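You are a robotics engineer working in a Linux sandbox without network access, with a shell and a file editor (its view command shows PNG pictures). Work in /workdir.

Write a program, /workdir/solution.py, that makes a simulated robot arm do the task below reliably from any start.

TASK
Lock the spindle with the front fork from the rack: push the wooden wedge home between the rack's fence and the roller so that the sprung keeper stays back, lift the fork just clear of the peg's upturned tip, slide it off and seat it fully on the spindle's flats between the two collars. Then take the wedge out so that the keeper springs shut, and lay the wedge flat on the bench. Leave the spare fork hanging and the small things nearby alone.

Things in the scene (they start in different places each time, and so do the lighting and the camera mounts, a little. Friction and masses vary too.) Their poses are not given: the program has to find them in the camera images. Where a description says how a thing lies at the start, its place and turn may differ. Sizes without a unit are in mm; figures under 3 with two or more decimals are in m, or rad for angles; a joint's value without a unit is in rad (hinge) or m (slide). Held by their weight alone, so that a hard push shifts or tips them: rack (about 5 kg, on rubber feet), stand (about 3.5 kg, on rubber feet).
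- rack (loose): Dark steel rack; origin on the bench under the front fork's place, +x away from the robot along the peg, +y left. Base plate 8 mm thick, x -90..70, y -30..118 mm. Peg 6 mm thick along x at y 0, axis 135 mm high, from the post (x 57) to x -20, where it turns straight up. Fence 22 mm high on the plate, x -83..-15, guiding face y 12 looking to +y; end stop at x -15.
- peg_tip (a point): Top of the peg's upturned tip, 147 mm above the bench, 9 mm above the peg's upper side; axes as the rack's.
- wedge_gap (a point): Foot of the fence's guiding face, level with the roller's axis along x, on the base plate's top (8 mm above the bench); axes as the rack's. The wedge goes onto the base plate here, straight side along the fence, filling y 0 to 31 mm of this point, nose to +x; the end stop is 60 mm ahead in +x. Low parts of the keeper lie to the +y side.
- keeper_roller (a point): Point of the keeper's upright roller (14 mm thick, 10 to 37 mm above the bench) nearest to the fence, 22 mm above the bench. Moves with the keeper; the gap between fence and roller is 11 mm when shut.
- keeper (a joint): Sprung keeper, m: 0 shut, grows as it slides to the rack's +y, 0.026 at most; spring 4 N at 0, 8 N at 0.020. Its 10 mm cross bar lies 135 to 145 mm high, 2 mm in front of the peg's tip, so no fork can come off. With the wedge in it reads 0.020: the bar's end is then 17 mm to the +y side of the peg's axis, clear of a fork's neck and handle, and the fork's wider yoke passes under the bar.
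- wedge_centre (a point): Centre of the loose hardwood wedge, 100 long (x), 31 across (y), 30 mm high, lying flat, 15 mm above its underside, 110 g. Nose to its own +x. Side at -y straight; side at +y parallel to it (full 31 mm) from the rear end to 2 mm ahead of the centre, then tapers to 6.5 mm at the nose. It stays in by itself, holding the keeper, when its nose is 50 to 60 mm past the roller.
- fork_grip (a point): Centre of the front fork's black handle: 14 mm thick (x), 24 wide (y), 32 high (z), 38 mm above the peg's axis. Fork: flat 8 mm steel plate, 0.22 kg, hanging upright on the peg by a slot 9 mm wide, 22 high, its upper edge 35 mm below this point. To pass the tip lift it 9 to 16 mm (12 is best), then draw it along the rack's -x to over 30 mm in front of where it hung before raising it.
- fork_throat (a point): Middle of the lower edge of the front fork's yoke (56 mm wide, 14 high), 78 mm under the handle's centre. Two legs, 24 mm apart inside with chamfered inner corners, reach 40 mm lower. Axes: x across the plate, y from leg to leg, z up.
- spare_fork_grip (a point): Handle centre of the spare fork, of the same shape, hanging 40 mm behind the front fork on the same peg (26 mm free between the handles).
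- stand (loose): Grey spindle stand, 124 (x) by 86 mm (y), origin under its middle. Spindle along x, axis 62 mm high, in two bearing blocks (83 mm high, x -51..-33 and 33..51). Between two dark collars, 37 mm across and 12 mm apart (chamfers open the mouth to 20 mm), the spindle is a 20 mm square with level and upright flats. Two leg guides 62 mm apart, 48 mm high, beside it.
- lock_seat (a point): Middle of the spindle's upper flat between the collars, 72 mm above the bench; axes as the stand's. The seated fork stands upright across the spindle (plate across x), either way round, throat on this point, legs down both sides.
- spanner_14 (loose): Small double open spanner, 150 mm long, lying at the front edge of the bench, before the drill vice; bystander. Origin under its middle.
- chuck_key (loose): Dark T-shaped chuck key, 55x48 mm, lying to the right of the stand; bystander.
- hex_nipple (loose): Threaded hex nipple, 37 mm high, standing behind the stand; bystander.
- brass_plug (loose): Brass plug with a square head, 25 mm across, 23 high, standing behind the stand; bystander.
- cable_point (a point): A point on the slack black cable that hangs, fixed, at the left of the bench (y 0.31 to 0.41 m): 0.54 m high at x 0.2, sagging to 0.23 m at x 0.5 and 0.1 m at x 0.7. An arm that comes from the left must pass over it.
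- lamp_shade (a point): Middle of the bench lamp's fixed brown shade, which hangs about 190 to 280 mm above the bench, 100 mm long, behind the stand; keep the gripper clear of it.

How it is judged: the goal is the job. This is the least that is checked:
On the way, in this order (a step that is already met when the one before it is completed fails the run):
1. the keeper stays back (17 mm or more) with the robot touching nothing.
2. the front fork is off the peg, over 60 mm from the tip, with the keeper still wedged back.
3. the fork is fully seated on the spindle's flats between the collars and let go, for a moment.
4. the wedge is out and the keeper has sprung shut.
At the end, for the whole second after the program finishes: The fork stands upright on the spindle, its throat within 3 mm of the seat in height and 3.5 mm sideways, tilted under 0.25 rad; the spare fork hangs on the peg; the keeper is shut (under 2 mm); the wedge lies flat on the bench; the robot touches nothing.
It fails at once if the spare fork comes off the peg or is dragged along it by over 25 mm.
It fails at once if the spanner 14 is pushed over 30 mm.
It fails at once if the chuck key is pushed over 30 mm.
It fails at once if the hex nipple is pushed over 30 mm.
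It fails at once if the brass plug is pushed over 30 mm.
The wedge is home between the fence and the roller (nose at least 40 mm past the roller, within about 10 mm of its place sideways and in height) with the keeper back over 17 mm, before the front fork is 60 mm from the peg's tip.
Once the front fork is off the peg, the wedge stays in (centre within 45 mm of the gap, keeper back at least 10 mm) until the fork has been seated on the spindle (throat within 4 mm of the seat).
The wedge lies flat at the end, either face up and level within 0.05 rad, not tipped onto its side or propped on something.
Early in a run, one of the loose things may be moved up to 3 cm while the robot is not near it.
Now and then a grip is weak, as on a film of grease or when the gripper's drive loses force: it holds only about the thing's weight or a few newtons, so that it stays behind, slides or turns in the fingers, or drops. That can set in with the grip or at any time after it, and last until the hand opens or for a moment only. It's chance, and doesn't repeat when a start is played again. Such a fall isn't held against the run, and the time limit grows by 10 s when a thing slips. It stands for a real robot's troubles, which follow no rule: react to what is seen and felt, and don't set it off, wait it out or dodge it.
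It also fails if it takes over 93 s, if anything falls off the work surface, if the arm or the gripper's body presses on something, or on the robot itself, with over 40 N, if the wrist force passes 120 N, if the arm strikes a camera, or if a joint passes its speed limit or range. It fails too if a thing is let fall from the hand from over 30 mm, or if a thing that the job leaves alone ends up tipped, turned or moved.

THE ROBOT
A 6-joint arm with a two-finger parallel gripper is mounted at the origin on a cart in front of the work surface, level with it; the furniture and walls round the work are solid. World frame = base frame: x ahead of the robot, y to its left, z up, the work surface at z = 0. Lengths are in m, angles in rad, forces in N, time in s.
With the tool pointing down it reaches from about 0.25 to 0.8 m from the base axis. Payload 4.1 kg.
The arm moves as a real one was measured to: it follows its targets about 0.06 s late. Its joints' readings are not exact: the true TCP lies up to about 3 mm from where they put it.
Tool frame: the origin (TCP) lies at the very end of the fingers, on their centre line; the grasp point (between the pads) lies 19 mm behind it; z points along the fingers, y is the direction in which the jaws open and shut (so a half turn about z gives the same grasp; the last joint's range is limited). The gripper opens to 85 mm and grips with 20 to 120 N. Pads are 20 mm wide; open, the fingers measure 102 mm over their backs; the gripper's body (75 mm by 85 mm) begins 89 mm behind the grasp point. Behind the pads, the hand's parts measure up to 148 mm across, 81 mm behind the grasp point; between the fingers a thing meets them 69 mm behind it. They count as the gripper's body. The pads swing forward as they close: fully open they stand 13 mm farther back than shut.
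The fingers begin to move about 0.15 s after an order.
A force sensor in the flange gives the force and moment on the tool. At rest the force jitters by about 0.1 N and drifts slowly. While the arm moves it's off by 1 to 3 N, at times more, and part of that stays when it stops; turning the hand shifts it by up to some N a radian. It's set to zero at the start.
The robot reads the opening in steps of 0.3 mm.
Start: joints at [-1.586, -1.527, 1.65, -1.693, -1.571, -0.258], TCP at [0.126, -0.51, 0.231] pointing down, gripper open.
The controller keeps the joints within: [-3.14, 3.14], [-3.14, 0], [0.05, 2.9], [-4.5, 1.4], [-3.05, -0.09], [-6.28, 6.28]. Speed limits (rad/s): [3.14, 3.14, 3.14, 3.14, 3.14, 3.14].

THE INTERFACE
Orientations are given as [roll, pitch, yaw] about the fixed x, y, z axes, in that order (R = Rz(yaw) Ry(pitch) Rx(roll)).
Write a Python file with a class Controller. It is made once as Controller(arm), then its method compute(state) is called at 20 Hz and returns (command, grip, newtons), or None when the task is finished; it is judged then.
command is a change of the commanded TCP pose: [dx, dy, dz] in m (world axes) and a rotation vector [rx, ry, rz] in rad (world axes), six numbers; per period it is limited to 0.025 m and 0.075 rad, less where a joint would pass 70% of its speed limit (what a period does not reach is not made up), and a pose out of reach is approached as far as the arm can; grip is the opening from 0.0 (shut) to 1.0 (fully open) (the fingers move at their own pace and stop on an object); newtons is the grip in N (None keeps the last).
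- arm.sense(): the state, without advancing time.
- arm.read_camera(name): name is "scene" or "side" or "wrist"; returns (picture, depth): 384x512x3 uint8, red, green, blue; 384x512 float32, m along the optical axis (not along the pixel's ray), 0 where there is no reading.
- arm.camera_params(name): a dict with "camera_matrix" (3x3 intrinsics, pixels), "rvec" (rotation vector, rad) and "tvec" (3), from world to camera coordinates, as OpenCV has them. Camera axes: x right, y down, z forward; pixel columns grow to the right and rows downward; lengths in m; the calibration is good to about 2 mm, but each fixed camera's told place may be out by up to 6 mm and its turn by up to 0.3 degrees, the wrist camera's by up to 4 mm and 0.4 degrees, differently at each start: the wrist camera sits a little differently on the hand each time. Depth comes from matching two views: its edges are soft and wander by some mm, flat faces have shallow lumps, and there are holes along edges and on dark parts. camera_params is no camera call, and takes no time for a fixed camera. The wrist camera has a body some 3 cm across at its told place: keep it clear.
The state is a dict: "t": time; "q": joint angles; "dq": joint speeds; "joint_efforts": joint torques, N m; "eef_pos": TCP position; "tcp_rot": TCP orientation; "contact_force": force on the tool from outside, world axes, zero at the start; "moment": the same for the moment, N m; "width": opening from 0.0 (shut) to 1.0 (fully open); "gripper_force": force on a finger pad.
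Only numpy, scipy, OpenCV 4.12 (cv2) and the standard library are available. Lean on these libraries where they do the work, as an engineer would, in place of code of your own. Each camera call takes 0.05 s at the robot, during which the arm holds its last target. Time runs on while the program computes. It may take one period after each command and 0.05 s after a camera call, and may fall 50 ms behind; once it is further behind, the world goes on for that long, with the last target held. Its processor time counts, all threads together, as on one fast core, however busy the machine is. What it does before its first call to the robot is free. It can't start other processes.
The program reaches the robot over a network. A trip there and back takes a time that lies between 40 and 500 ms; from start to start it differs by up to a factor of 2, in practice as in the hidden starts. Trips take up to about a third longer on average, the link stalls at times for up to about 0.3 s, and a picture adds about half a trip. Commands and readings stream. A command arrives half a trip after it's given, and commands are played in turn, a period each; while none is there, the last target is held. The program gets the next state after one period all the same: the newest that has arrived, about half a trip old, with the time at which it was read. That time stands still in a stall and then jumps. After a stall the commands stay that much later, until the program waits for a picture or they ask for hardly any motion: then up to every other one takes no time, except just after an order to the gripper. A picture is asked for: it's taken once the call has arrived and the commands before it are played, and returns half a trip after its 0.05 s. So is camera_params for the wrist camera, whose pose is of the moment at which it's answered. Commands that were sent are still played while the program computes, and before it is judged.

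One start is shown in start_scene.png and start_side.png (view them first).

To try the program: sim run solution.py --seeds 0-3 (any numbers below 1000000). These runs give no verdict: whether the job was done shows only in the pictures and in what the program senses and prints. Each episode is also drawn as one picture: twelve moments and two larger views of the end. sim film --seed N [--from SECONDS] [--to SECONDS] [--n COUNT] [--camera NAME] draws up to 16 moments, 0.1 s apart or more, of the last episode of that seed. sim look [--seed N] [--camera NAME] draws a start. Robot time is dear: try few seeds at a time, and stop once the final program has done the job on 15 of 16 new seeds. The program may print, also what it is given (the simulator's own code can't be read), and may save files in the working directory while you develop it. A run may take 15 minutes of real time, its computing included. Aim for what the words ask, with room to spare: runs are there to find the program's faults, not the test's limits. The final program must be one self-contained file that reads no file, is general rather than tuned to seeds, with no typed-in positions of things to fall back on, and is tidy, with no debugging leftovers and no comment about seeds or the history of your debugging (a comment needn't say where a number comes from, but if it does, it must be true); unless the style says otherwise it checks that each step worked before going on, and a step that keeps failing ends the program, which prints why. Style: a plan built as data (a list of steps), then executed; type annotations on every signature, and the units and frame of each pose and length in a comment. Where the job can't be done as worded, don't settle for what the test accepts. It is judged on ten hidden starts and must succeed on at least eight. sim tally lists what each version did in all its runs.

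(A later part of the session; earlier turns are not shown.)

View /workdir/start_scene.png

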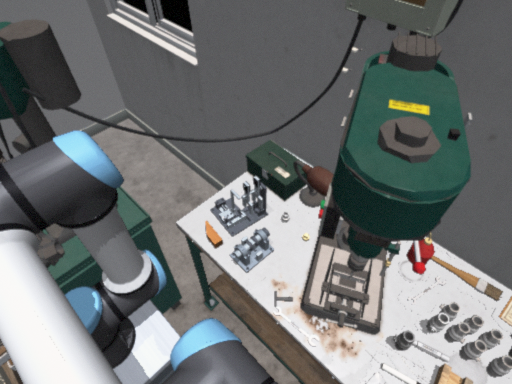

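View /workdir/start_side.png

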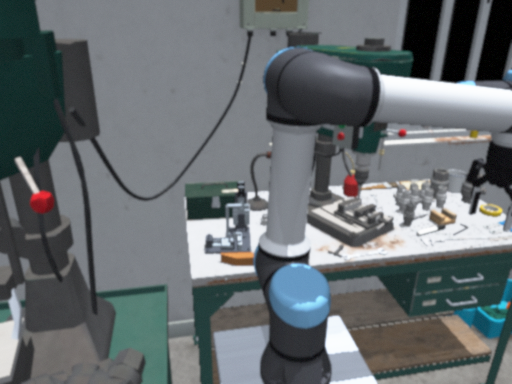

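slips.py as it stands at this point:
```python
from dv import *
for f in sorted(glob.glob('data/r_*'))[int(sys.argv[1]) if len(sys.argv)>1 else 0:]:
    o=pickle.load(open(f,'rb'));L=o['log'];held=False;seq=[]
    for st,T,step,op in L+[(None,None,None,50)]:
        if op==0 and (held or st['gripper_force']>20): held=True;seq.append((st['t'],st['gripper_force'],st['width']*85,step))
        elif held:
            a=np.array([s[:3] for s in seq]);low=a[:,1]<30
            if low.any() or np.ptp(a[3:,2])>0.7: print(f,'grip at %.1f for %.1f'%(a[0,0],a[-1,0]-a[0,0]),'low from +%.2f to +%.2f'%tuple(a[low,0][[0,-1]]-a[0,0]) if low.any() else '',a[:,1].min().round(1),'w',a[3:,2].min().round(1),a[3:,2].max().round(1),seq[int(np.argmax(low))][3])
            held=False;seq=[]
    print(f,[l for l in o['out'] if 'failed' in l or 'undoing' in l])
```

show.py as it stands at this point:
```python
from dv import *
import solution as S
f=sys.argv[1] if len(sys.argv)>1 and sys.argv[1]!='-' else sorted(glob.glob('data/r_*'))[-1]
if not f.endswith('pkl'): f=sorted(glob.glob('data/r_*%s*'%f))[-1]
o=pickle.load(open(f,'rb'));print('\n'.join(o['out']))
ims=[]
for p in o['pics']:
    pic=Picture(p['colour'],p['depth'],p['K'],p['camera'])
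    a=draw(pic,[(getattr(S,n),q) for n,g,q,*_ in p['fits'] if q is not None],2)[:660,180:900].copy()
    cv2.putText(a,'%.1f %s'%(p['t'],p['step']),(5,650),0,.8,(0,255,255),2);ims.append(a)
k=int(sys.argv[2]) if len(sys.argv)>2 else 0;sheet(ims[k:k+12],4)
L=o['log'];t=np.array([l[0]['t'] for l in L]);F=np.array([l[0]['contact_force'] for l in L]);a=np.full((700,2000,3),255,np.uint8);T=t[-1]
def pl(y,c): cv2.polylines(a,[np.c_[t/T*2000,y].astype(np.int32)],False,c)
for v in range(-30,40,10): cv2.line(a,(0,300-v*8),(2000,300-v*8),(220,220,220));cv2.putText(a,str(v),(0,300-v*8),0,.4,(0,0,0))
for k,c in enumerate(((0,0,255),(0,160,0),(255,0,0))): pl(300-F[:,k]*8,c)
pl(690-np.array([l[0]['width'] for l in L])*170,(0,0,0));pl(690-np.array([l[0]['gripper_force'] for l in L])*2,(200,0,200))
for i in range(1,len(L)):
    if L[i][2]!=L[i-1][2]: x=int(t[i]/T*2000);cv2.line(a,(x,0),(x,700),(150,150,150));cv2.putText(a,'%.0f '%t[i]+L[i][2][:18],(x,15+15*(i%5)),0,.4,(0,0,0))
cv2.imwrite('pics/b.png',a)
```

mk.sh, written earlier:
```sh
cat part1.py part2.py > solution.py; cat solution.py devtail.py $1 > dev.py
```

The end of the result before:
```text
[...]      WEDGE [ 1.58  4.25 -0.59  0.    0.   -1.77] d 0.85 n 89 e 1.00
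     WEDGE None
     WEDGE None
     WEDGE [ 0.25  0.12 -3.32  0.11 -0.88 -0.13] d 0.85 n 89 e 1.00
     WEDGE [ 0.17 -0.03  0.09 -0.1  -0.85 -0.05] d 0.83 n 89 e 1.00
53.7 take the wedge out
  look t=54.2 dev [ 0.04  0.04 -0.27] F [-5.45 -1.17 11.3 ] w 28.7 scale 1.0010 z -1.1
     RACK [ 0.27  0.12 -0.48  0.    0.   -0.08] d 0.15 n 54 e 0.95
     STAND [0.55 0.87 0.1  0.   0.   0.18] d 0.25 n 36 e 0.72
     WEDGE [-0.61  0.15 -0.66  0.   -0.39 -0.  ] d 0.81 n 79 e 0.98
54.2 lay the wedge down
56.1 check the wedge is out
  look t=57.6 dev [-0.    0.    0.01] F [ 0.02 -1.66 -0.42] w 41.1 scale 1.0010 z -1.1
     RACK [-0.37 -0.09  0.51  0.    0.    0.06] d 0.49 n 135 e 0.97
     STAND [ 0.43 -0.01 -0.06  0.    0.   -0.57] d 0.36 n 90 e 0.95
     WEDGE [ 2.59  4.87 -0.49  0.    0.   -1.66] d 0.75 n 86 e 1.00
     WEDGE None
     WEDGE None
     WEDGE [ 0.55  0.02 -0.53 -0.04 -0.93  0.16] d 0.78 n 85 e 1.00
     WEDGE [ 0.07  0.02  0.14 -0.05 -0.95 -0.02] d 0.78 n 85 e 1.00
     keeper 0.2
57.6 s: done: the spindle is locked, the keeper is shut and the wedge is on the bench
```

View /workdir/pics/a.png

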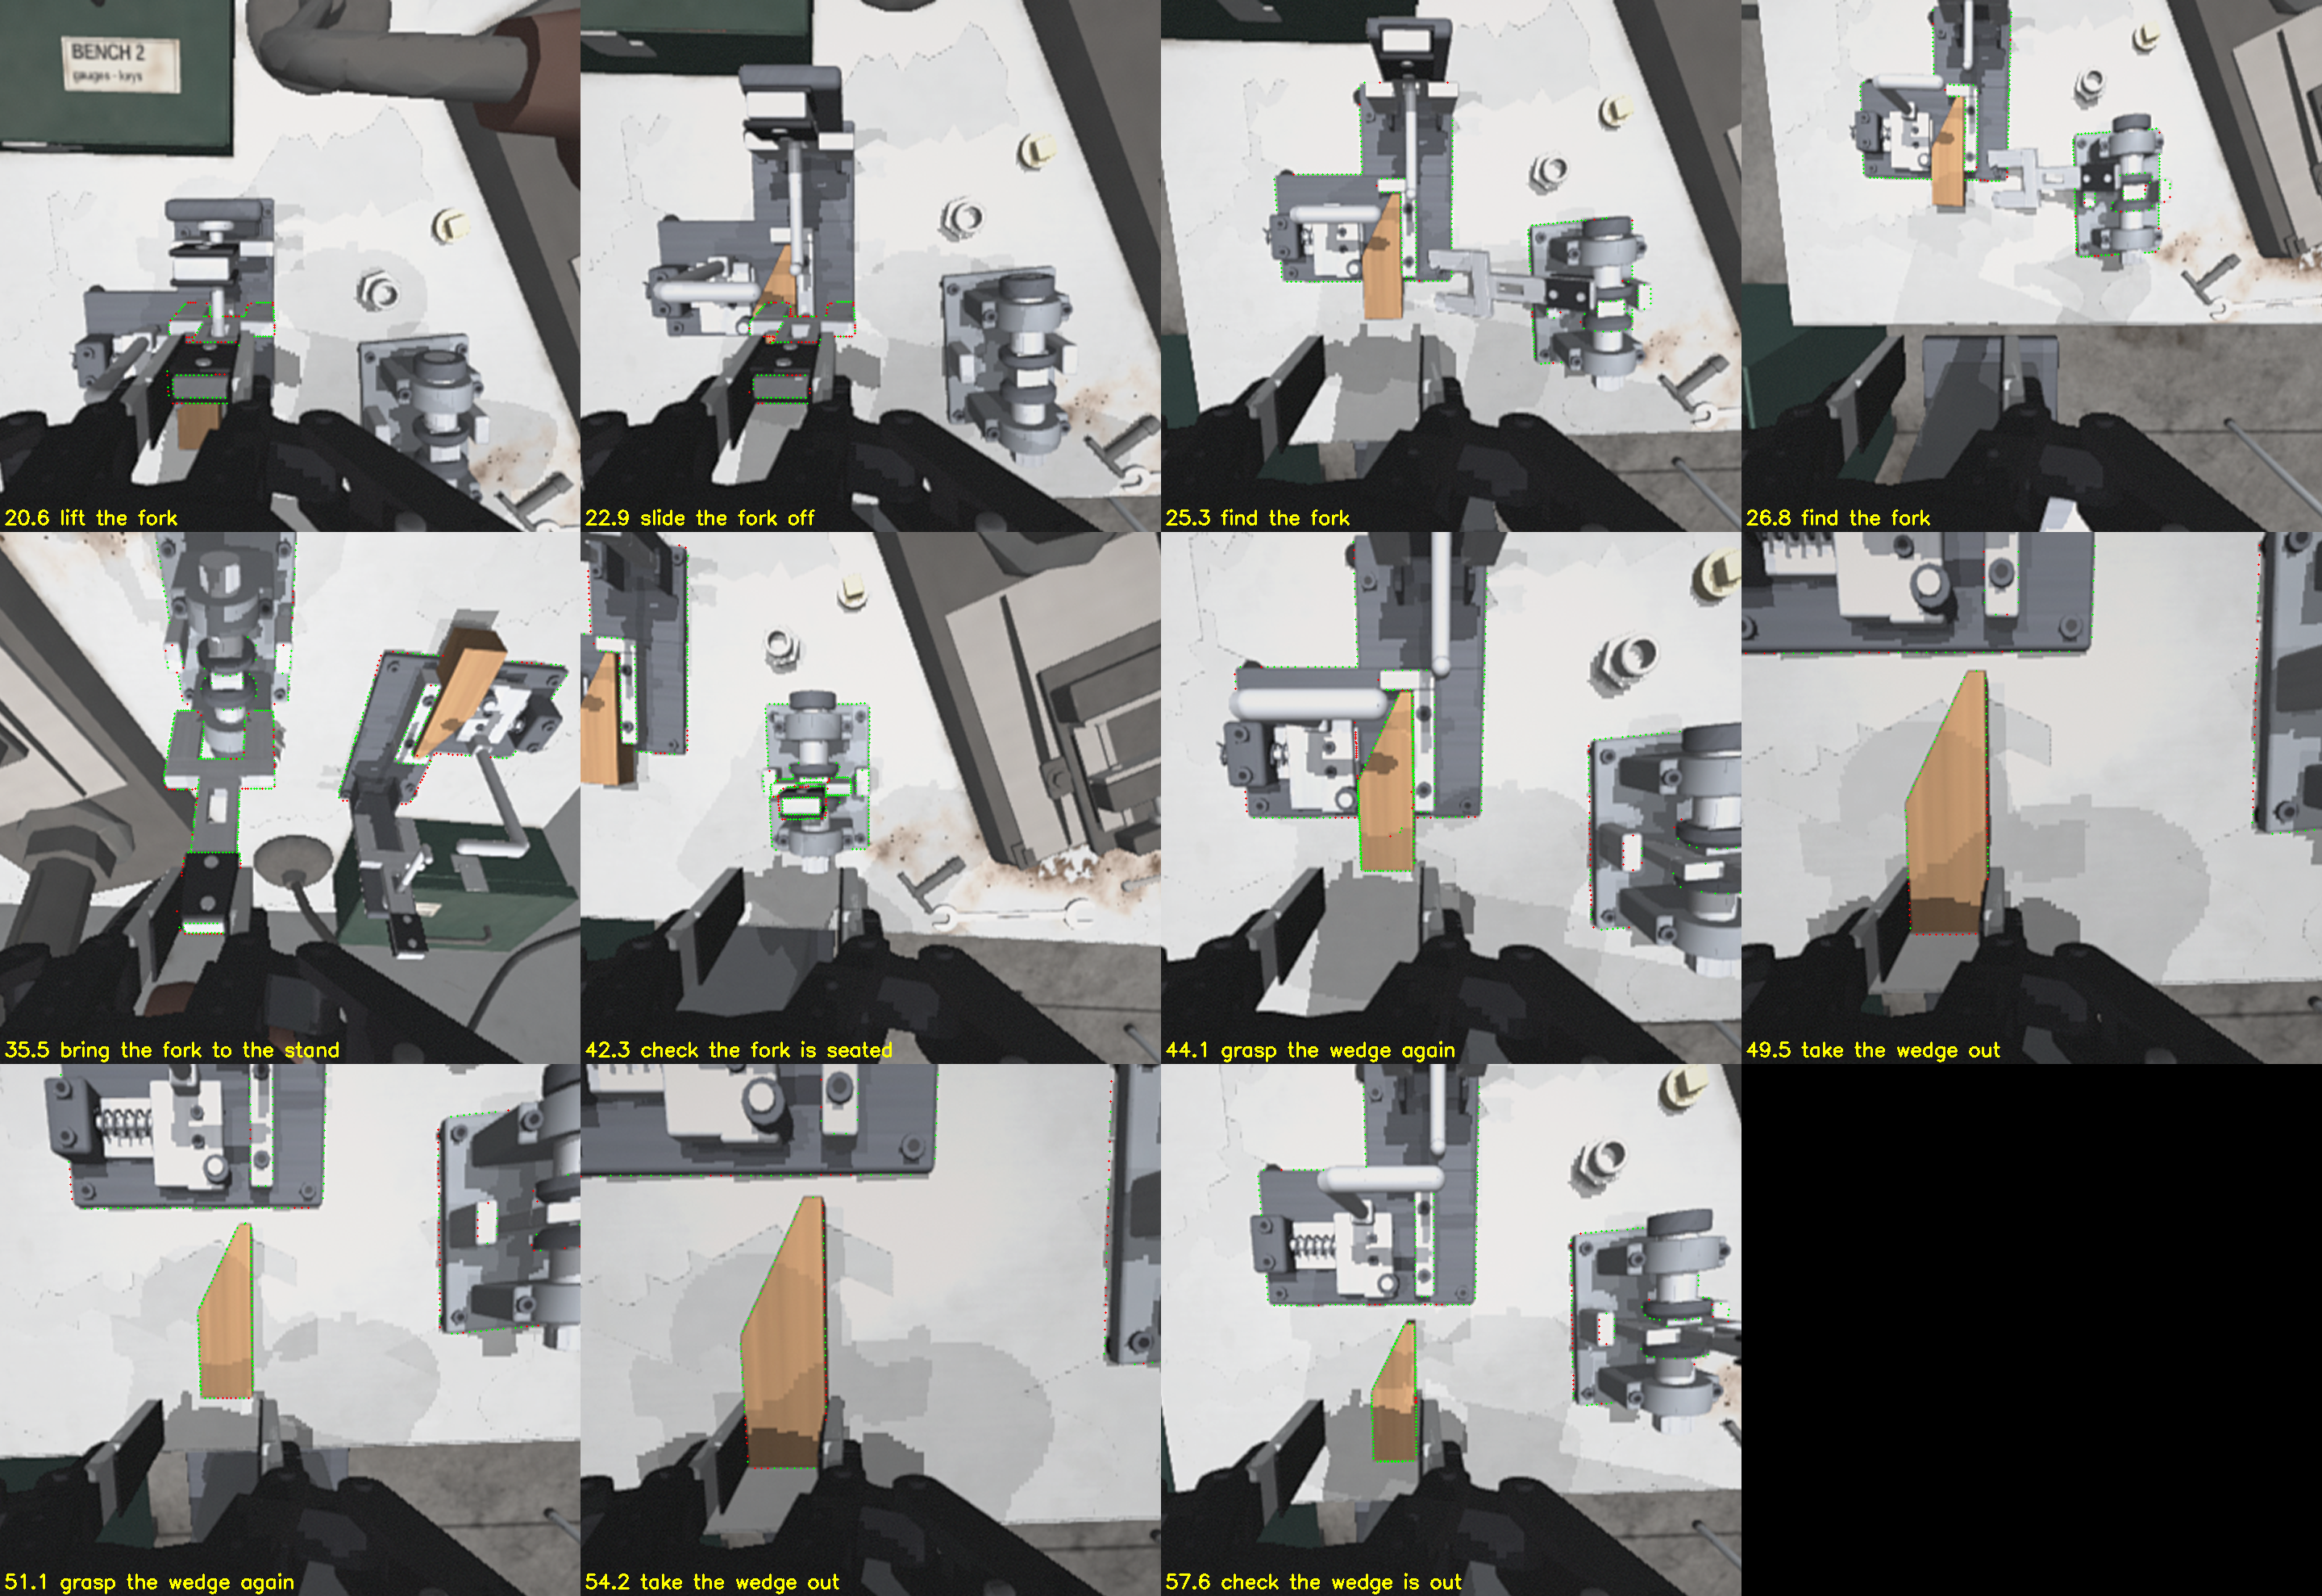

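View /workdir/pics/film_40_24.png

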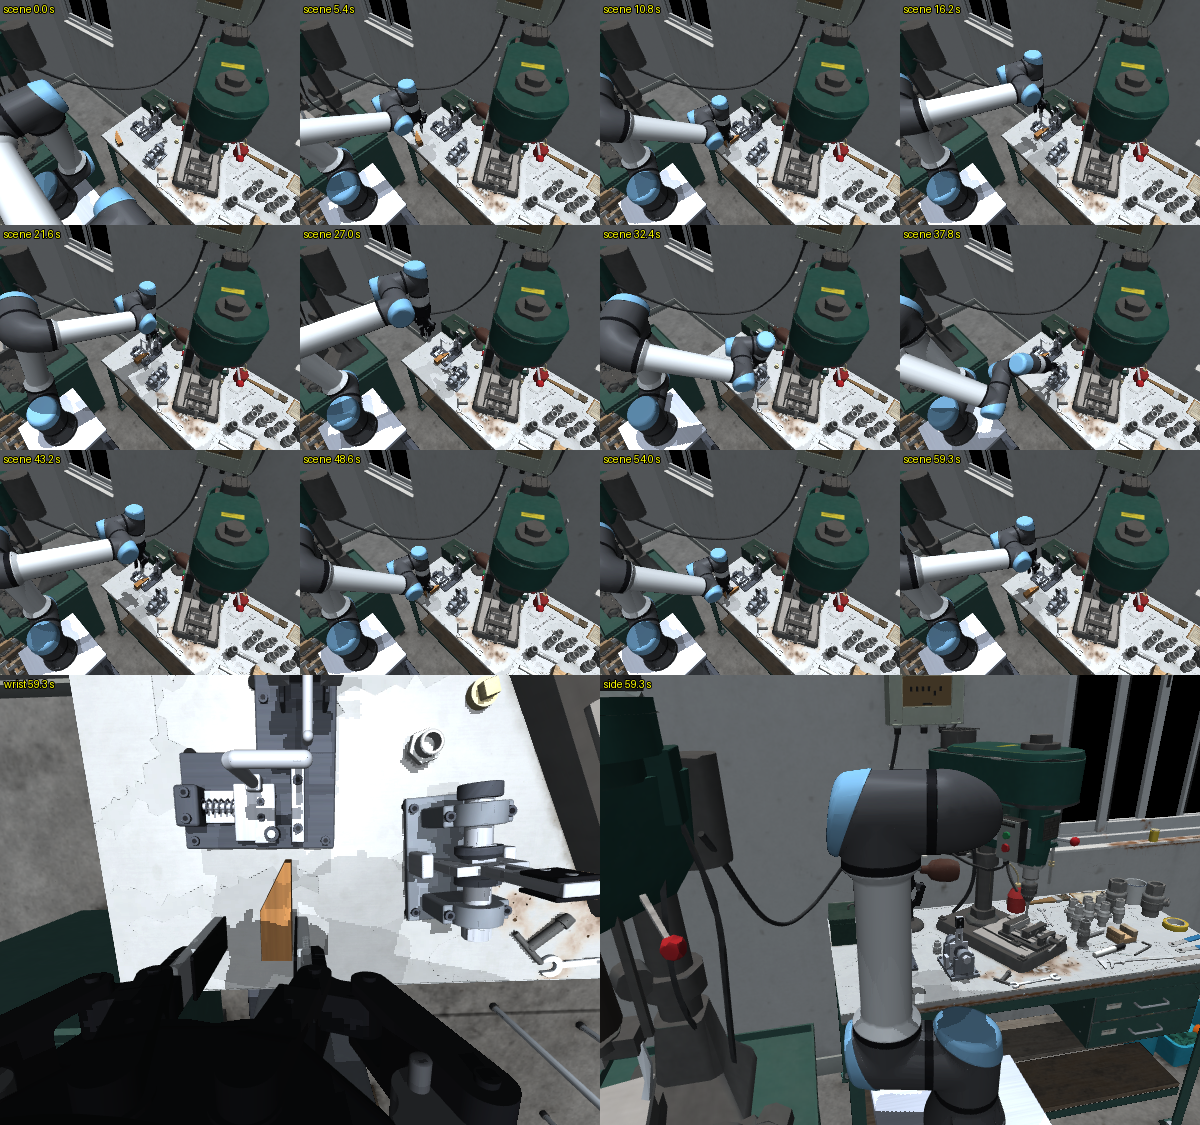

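```bash
cd /workdir && sh mk.sh inj.py
echo '("slide the fork off",1.2,0.35,30)' > inject.txt; sim run dev.py --seeds 14; sh mk.sh; python3 slips.py | tail -14
```

```text
seed 14: ran (41.63 s, 2.27 s of it while the program computed)
  peaks (forces smoothed over 0.04 s; joint_speed as a share of its limit): {'wrist_N': 15.17, 'joint_speed': 0.46}
  printed:
    22.0 s: 'slide the fork off' failed: it has slipped 30 mm in the fingers
    39.9 s: done: the spindle is locked, the keeper is shut and the wedge is on the bench
    /workdir/data/r_224762_3472.pkl
seed 14 drawn, picture: /workdir/pics/film_42_14.png
1 run
data/r_224249_3064.pkl grip at 19.3 for 4.1 low from +1.47 to +4.06 0.0 w 16.8 25.9 slide the fork off
data/r_224249_3064.pkl grip at 29.8 for 6.5  35.3 w 21.3 23.1 pick up the fallen fork
data/r_224249_3064.pkl grip at 52.0 for 1.9 low from +0.00 to +0.00 29.6 w 28.7 28.7 grasp the wedge again
data/r_224249_3064.pkl ["23.4 s: 'bring the fork to the stand' failed: it has slipped out of the fingers", "48.2 s: 'lay the wedge down' failed: the way is blocked (42 N)", "55.9 s: 'check the wedge is out' failed: the rack cannot be made out", "63.5 s: 'check the wedge is out' failed: the wedge does not lie flat on the bench"]
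data/r_224307_3083.pkl grip at 19.3 for 3.7 low from +3.09 to +3.68 0.0 w 16.8 29.9 slide the fork off
data/r_224307_3083.pkl ["23.1 s: 'bring the fork to the stand' failed: it has slipped out of the fingers", "26.1 s: 'turn the fallen fork' failed: the hand cannot get at the fork", "27.6 s: 'turn the fallen fork' failed: the hand cannot get at the fork", "29.1 s: 'turn the fallen fork' failed: the hand cannot get at the fork", "30.6 s: 'turn the fallen fork' failed: the hand cannot get at the fork", "30.6 s: giving up: 'turn the fallen fork' has failed 4 times"]
data/r_224630_3373.pkl grip at 19.4 for 4.2 low from +3.82 to +4.23 0.0 w 20.3 29.9 raise the fork
data/r_224630_3373.pkl grip at 46.4 for 2.6 low from +0.00 to +0.00 29.8 w 28.7 28.7 grasp the wedge again
data/r_224630_3373.pkl ["23.7 s: 'raise the fork' failed: it has slipped out of the fingers", "49.5 s: 'take the wedge out' failed: it has slipped 7 mm in the fingers"]
data/r_224691_3393.pkl grip at 19.3 for 2.3 low from +1.51 to +1.70 0.0 w 21.6 25.9 slide the fork off
data/r_224691_3393.pkl ["20.8 s: 'slide the fork off' failed: the grip has gone weak"]
data/r_224762_3472.pkl grip at 18.6 for 9.7 low from +2.97 to +3.12 0.2 w 20.6 29.9 slide the fork off
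data/r_224762_3472.pkl grip at 33.8 for 4.1 low from +0.00 to +0.00 29.8 w 28.7 28.7 grasp the wedge again
data/r_224762_3472.pkl ["22.0 s: 'slide the fork off' failed: it has slipped 30 mm in the fingers"]
```

```bash
cd /workdir && python3 show.py 3472 6 | sed -n '42,80p'; python3 - <<'E'
import pickle,glob,numpy as np
np.set_printoptions(precision=1,suppress=True,linewidth=170)
d=pickle.load(open(glob.glob('data/*_3373.pkl')[0],'rb'))
for s,t,st,o in d['log'][::2]:
    if 46.2<s['t']<49.6: print('%.2f'%s['t'],st[:8],'w %.1f'%(s['width']*85),'g %.1f'%s['gripper_force'],np.array(s['contact_force']))
E
```

View /workdir/pics/a.png

```text
16.3 grasp the fork
18.7 lift the fork
  look t=19.7 dev [-0.12 -0.02  0.22] F [ 0.63  0.46 -2.46] w 22.3 scale 0.9983 z -1.0
     FORK [-0.16 -0.01 -0.52  0.    0.26 -0.  ] d 0.68 n 122 e 0.77
19.7 slide the fork off
  look t=22.0 dev [ 0.17  0.14 -0.25] F [ 1.24 -0.56  2.23] w 20.6 scale 0.9983 z -1.0
     FORK [ -1.15  -2.15 -29.5   -0.    -0.16  -0.  ] d 0.66 n 153 e 0.90
22.0 s: 'slide the fork off' failed: it has slipped 30 mm in the fingers
  look t=22.4 dev [ 0.15  0.14 -0.24] F [ 1.04 -0.22  2.28] w 20.6 scale 0.9983 z -1.0
     FORK [ 0.1   0.44  0.29 -0.    0.04  0.  ] d 0.62 n 136 e 0.84
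22.9 raise the fork
24.1 bring the fork to the stand
  look t=25.5 dev [-0.1  -0.04  0.22] F [-0.1   0.62 -2.78] w 20.6 scale 0.9983 z -1.0
     RACK [ 0.28 -0.09 -0.11  0.    0.    0.09] d 0.41 n 131 e 0.93
     STAND [ 0.09 -0.81  0.36  0.    0.    0.19] d 0.24 n 83 e 0.89
     FORK [-0.01  0.86  0.11 -0.    0.07  0.  ] d 0.56 n 99 e 0.61
25.5 seat the fork
28.9 check the fork is seated
  look t=29.9 dev [-0.01  0.   -0.02] F [ 0.74  0.29 -0.39] w 41.1 scale 0.9983 z -1.0
     RACK [-0.38  0.13 -0.08  0.    0.    0.03] d 0.41 n 139 e 0.97
     STAND [-0.44  0.07 -0.27  0.    0.    0.02] d 0.30 n 100 e 0.93
     FORK [ 0.52 -0.72 -0.78 -0.03  0.79  1.01] d 0.32 n 125 e 0.89
29.9 grasp the wedge again
  look t=31.6 dev [-0.   -0.01  0.03] F [0.47 0.96 0.4 ] w 41.1 scale 0.9983 z -1.0
     RACK [ 0.22  0.15 -0.01  0.    0.   -0.08] d 0.41 n 141 e 0.93
     STAND [ 0.07  1.11  0.02  0.    0.   -0.32] d 0.53 n 81 e 0.84
     WEDGE [-6.38  6.4  -0.46  0.    0.    4.54] d 0.79 n 84 e 1.00
     WEDGE [ -7.37  -4.61  -0.16   0.     0.   -10.17] d 0.70 n 46 e 0.55
     WEDGE [-16.54  -0.97  -0.4    0.     0.   -10.13] d 0.74 n 43 e 0.54
     WEDGE [ 0.51 -0.47  0.98 -0.09 -1.04  0.08] d 0.80 n 83 e 1.00
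     WEDGE [ 0.06  0.01  0.17 -0.03 -0.95 -0.04] d 0.80 n 83 e 1.00
34.0 take the wedge out
  look t=36.6 dev [-0.11 -0.02  0.09] F [ 0.74  1.1  -1.48] w 28.7 scale 0.9987 z -1.2
     RACK [ 0.03  0.22 -0.07  0.    0.    0.01] d 0.13 n 62 e 0.97
     STAND [0.12 0.61 0.33 0.   0.   0.09] d 0.10 n 28 e 0.97
     WEDGE [-0.48  0.03 -0.78 -0.    0.25 -0.  ] d 0.81 n 74 e 0.90
36.6 lay the wedge down
38.5 check the wedge is out
  look t=39.9 dev [ 0.   -0.01  0.01] F [ 0.52 -0.17 -0.41] w 41.1 scale 0.9987 z -1.2
46.23 grasp th w 41.1 g 0.0 [ 0.1 -1.7 -0.1]
46.38 grasp th w 36.3 g 0.0 [-0.1 -1.9  0.1]
46.49 grasp th w 28.7 g 41.0 [-4.5 -1.5  7.4]
46.58 take the w 28.7 g 40.9 [-4.5 -1.7  7.4]
46.67 take the w 28.7 g 40.9 [-4.2 -1.7  7.4]
46.77 take the w 28.7 g 40.9 [-4.4 -1.4  7.2]
46.88 take the w 28.7 g 40.6 [-2.3 -1.7  4.1]
46.99 take the w 28.7 g 40.1 [ 4.3 -2.6 -8.1]
47.08 take the w 28.7 g 40.1 [ 5.3 -3.3 -9.4]
47.18 take the w 28.7 g 40.3 [ 9.3 -2.7 -7.5]
47.28 take the w 28.7 g 40.8 [11.3 -2.2 -1.6]
47.38 take the w 28.7 g 40.9 [10.9 -1.9 -1.6]
47.48 take the w 28.7 g 41.0 [ 8.2 -2.  -1.6]
47.59 take the w 28.7 g 40.9 [ 6.5 -1.7 -1.3]
47.66 take the w 28.7 g 40.9 [ 6.5 -1.8 -1.7]
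47.79 take the w 28.7 g 40.9 [ 5.1 -3.1 -1.3]
47.88 take the w 28.7 g 40.9 [ 4.4 -3.2 -1.4]
47.99 take the w 28.7 g 40.9 [ 4.1 -2.  -0.8]
48.08 take the w 28.7 g 40.9 [ 2.6 -1.9 -1.1]
48.16 take the w 28.7 g 40.9 [ 0.7 -0.6 -2.1]
48.29 take the w 28.7 g 40.9 [ 0.6 -1.1 -1.5]
48.39 take the w 28.7 g 40.9 [ 0.4 -1.5 -1.3]
48.48 take the w 28.7 g 40.9 [ 1.3 -1.6 -0.9]
48.60 take the w 28.7 g 40.9 [ 0.4 -1.4 -0.9]
48.89 take the w 28.7 g 40.9 [ 0.2 -1.6 -2.3]
48.99 take the w 28.7 g 40.9 [ 0.6 -1.5 -2.1]
```

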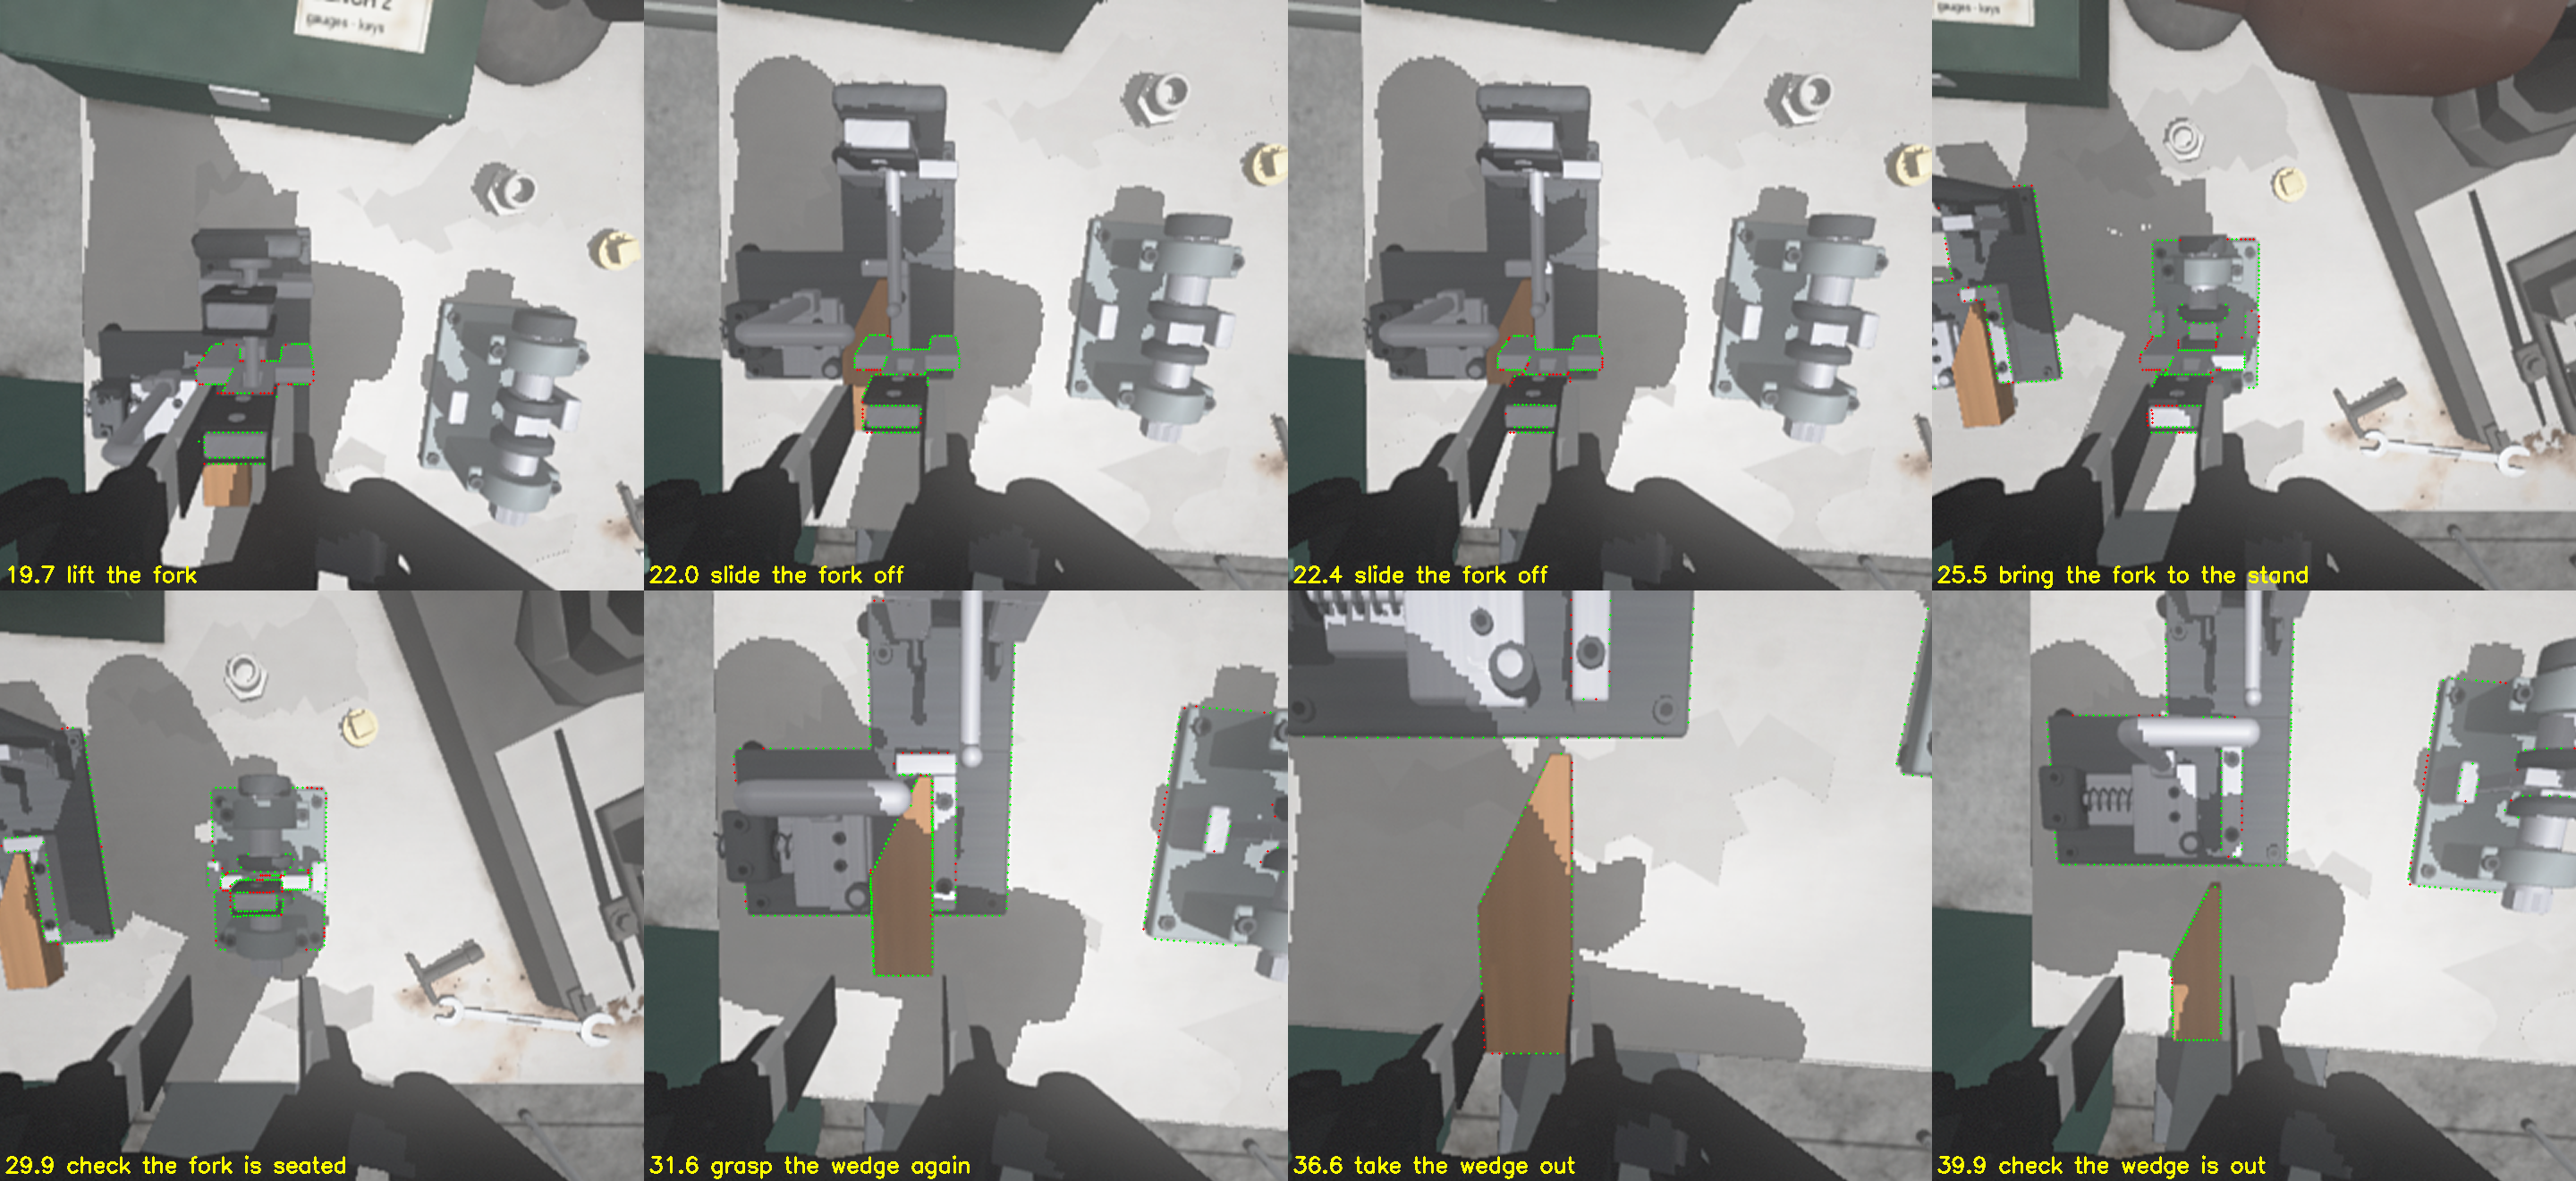

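```bash
cd /workdir && sh mk.sh inj.py
echo '("raise the fork",0.0,0.45,30)' > inject.txt; sim run dev.py --seeds 14; sh mk.sh; python3 show.py $(ls -t data | head -1 | sed 's/.*_//;s/.pkl//') 7 | sed -n '48,110p'
```

View /workdir/pics/a.png

```text
seed 14: stopped at 29.76 s: the force at the wrist passed 120 N (29.76 s, 1.87 s of it while the program computed)
  peaks (forces smoothed over 0.04 s; joint_speed as a share of its limit): {'wrist_N': 122.07, 'joint_speed': 0.46}
  printed:
    22.7 s: 'raise the fork' failed: it has slipped out of the fingers
seed 14 drawn, picture: /workdir/pics/film_43_14.png
1 run
     FORK [ -1.15  -2.15 -29.5   -0.    -0.16  -0.  ] d 0.66 n 153 e 0.90
22.0 s: 'slide the fork off' failed: it has slipped 30 mm in the fingers
  look t=22.4 dev [ 0.15  0.14 -0.24] F [ 1.04 -0.22  2.28] w 20.6 scale 0.9983 z -1.0
     FORK [ 0.1   0.44  0.29 -0.    0.04  0.  ] d 0.62 n 136 e 0.84
22.9 raise the fork
24.1 bring the fork to the stand
  look t=25.5 dev [-0.1  -0.04  0.22] F [-0.1   0.62 -2.78] w 20.6 scale 0.9983 z -1.0
     RACK [ 0.28 -0.09 -0.11  0.    0.    0.09] d 0.41 n 131 e 0.93
     STAND [ 0.09 -0.81  0.36  0.    0.    0.19] d 0.24 n 83 e 0.89
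     FORK [-0.01  0.86  0.11 -0.    0.07  0.  ] d 0.56 n 99 e 0.61
25.5 seat the fork
28.9 check the fork is seated
  look t=29.9 dev [-0.01  0.   -0.02] F [ 0.74  0.29 -0.39] w 41.1 scale 0.9983 z -1.0
     RACK [-0.38  0.13 -0.08  0.    0.    0.03] d 0.41 n 139 e 0.97
     STAND [-0.44  0.07 -0.27  0.    0.    0.02] d 0.30 n 100 e 0.93
     FORK [ 0.52 -0.72 -0.78 -0.03  0.79  1.01] d 0.32 n 125 e 0.89
29.9 grasp the wedge again
  look t=31.6 dev [-0.   -0.01  0.03] F [0.47 0.96 0.4 ] w 41.1 scale 0.9983 z -1.0
     RACK [ 0.22  0.15 -0.01  0.    0.   -0.08] d 0.41 n 141 e 0.93
     STAND [ 0.07  1.11  0.02  0.    0.   -0.32] d 0.53 n 81 e 0.84
     WEDGE [-6.38  6.4  -0.46  0.    0.    4.54] d 0.79 n 84 e 1.00
     WEDGE [ -7.37  -4.61  -0.16   0.     0.   -10.17] d 0.70 n 46 e 0.55
     WEDGE [-16.54  -0.97  -0.4    0.     0.   -10.13] d 0.74 n 43 e 0.54
     WEDGE [ 0.51 -0.47  0.98 -0.09 -1.04  0.08] d 0.80 n 83 e 1.00
     WEDGE [ 0.06  0.01  0.17 -0.03 -0.95 -0.04] d 0.80 n 83 e 1.00
34.0 take the wedge out
  look t=36.6 dev [-0.11 -0.02  0.09] F [ 0.74  1.1  -1.48] w 28.7 scale 0.9987 z -1.2
     RACK [ 0.03  0.22 -0.07  0.    0.    0.01] d 0.13 n 62 e 0.97
     STAND [0.12 0.61 0.33 0.   0.   0.09] d 0.10 n 28 e 0.97
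     WEDGE [-0.48  0.03 -0.78 -0.    0.25 -0.  ] d 0.81 n 74 e 0.90
36.6 lay the wedge down
38.5 check the wedge is out
  look t=39.9 dev [ 0.   -0.01  0.01] F [ 0.52 -0.17 -0.41] w 41.1 scale 0.9987 z -1.2
     RACK [-0.3  -0.2   0.27  0.    0.   -0.1 ] d 0.45 n 143 e 0.95
     STAND [-0.05 -0.02  0.09  0.    0.    0.02] d 0.46 n 85 e 0.88
     WEDGE [ 4.54  0.51 -0.34  0.    0.    4.71] d 0.76 n 86 e 1.00
     WEDGE None
     WEDGE [  4.16  -1.82  -0.37   0.     0.   -25.2 ] d 0.75 n 86 e 1.00
     WEDGE [ 0.3   0.06 -0.53  0.02 -0.24  0.23] d 0.75 n 86 e 1.00
     WEDGE [ 0.02  0.    0.05  0.01 -0.23  0.04] d 0.75 n 86 e 1.00
     keeper -0.0
39.9 s: done: the spindle is locked, the keeper is shut and the wedge is on the bench
```

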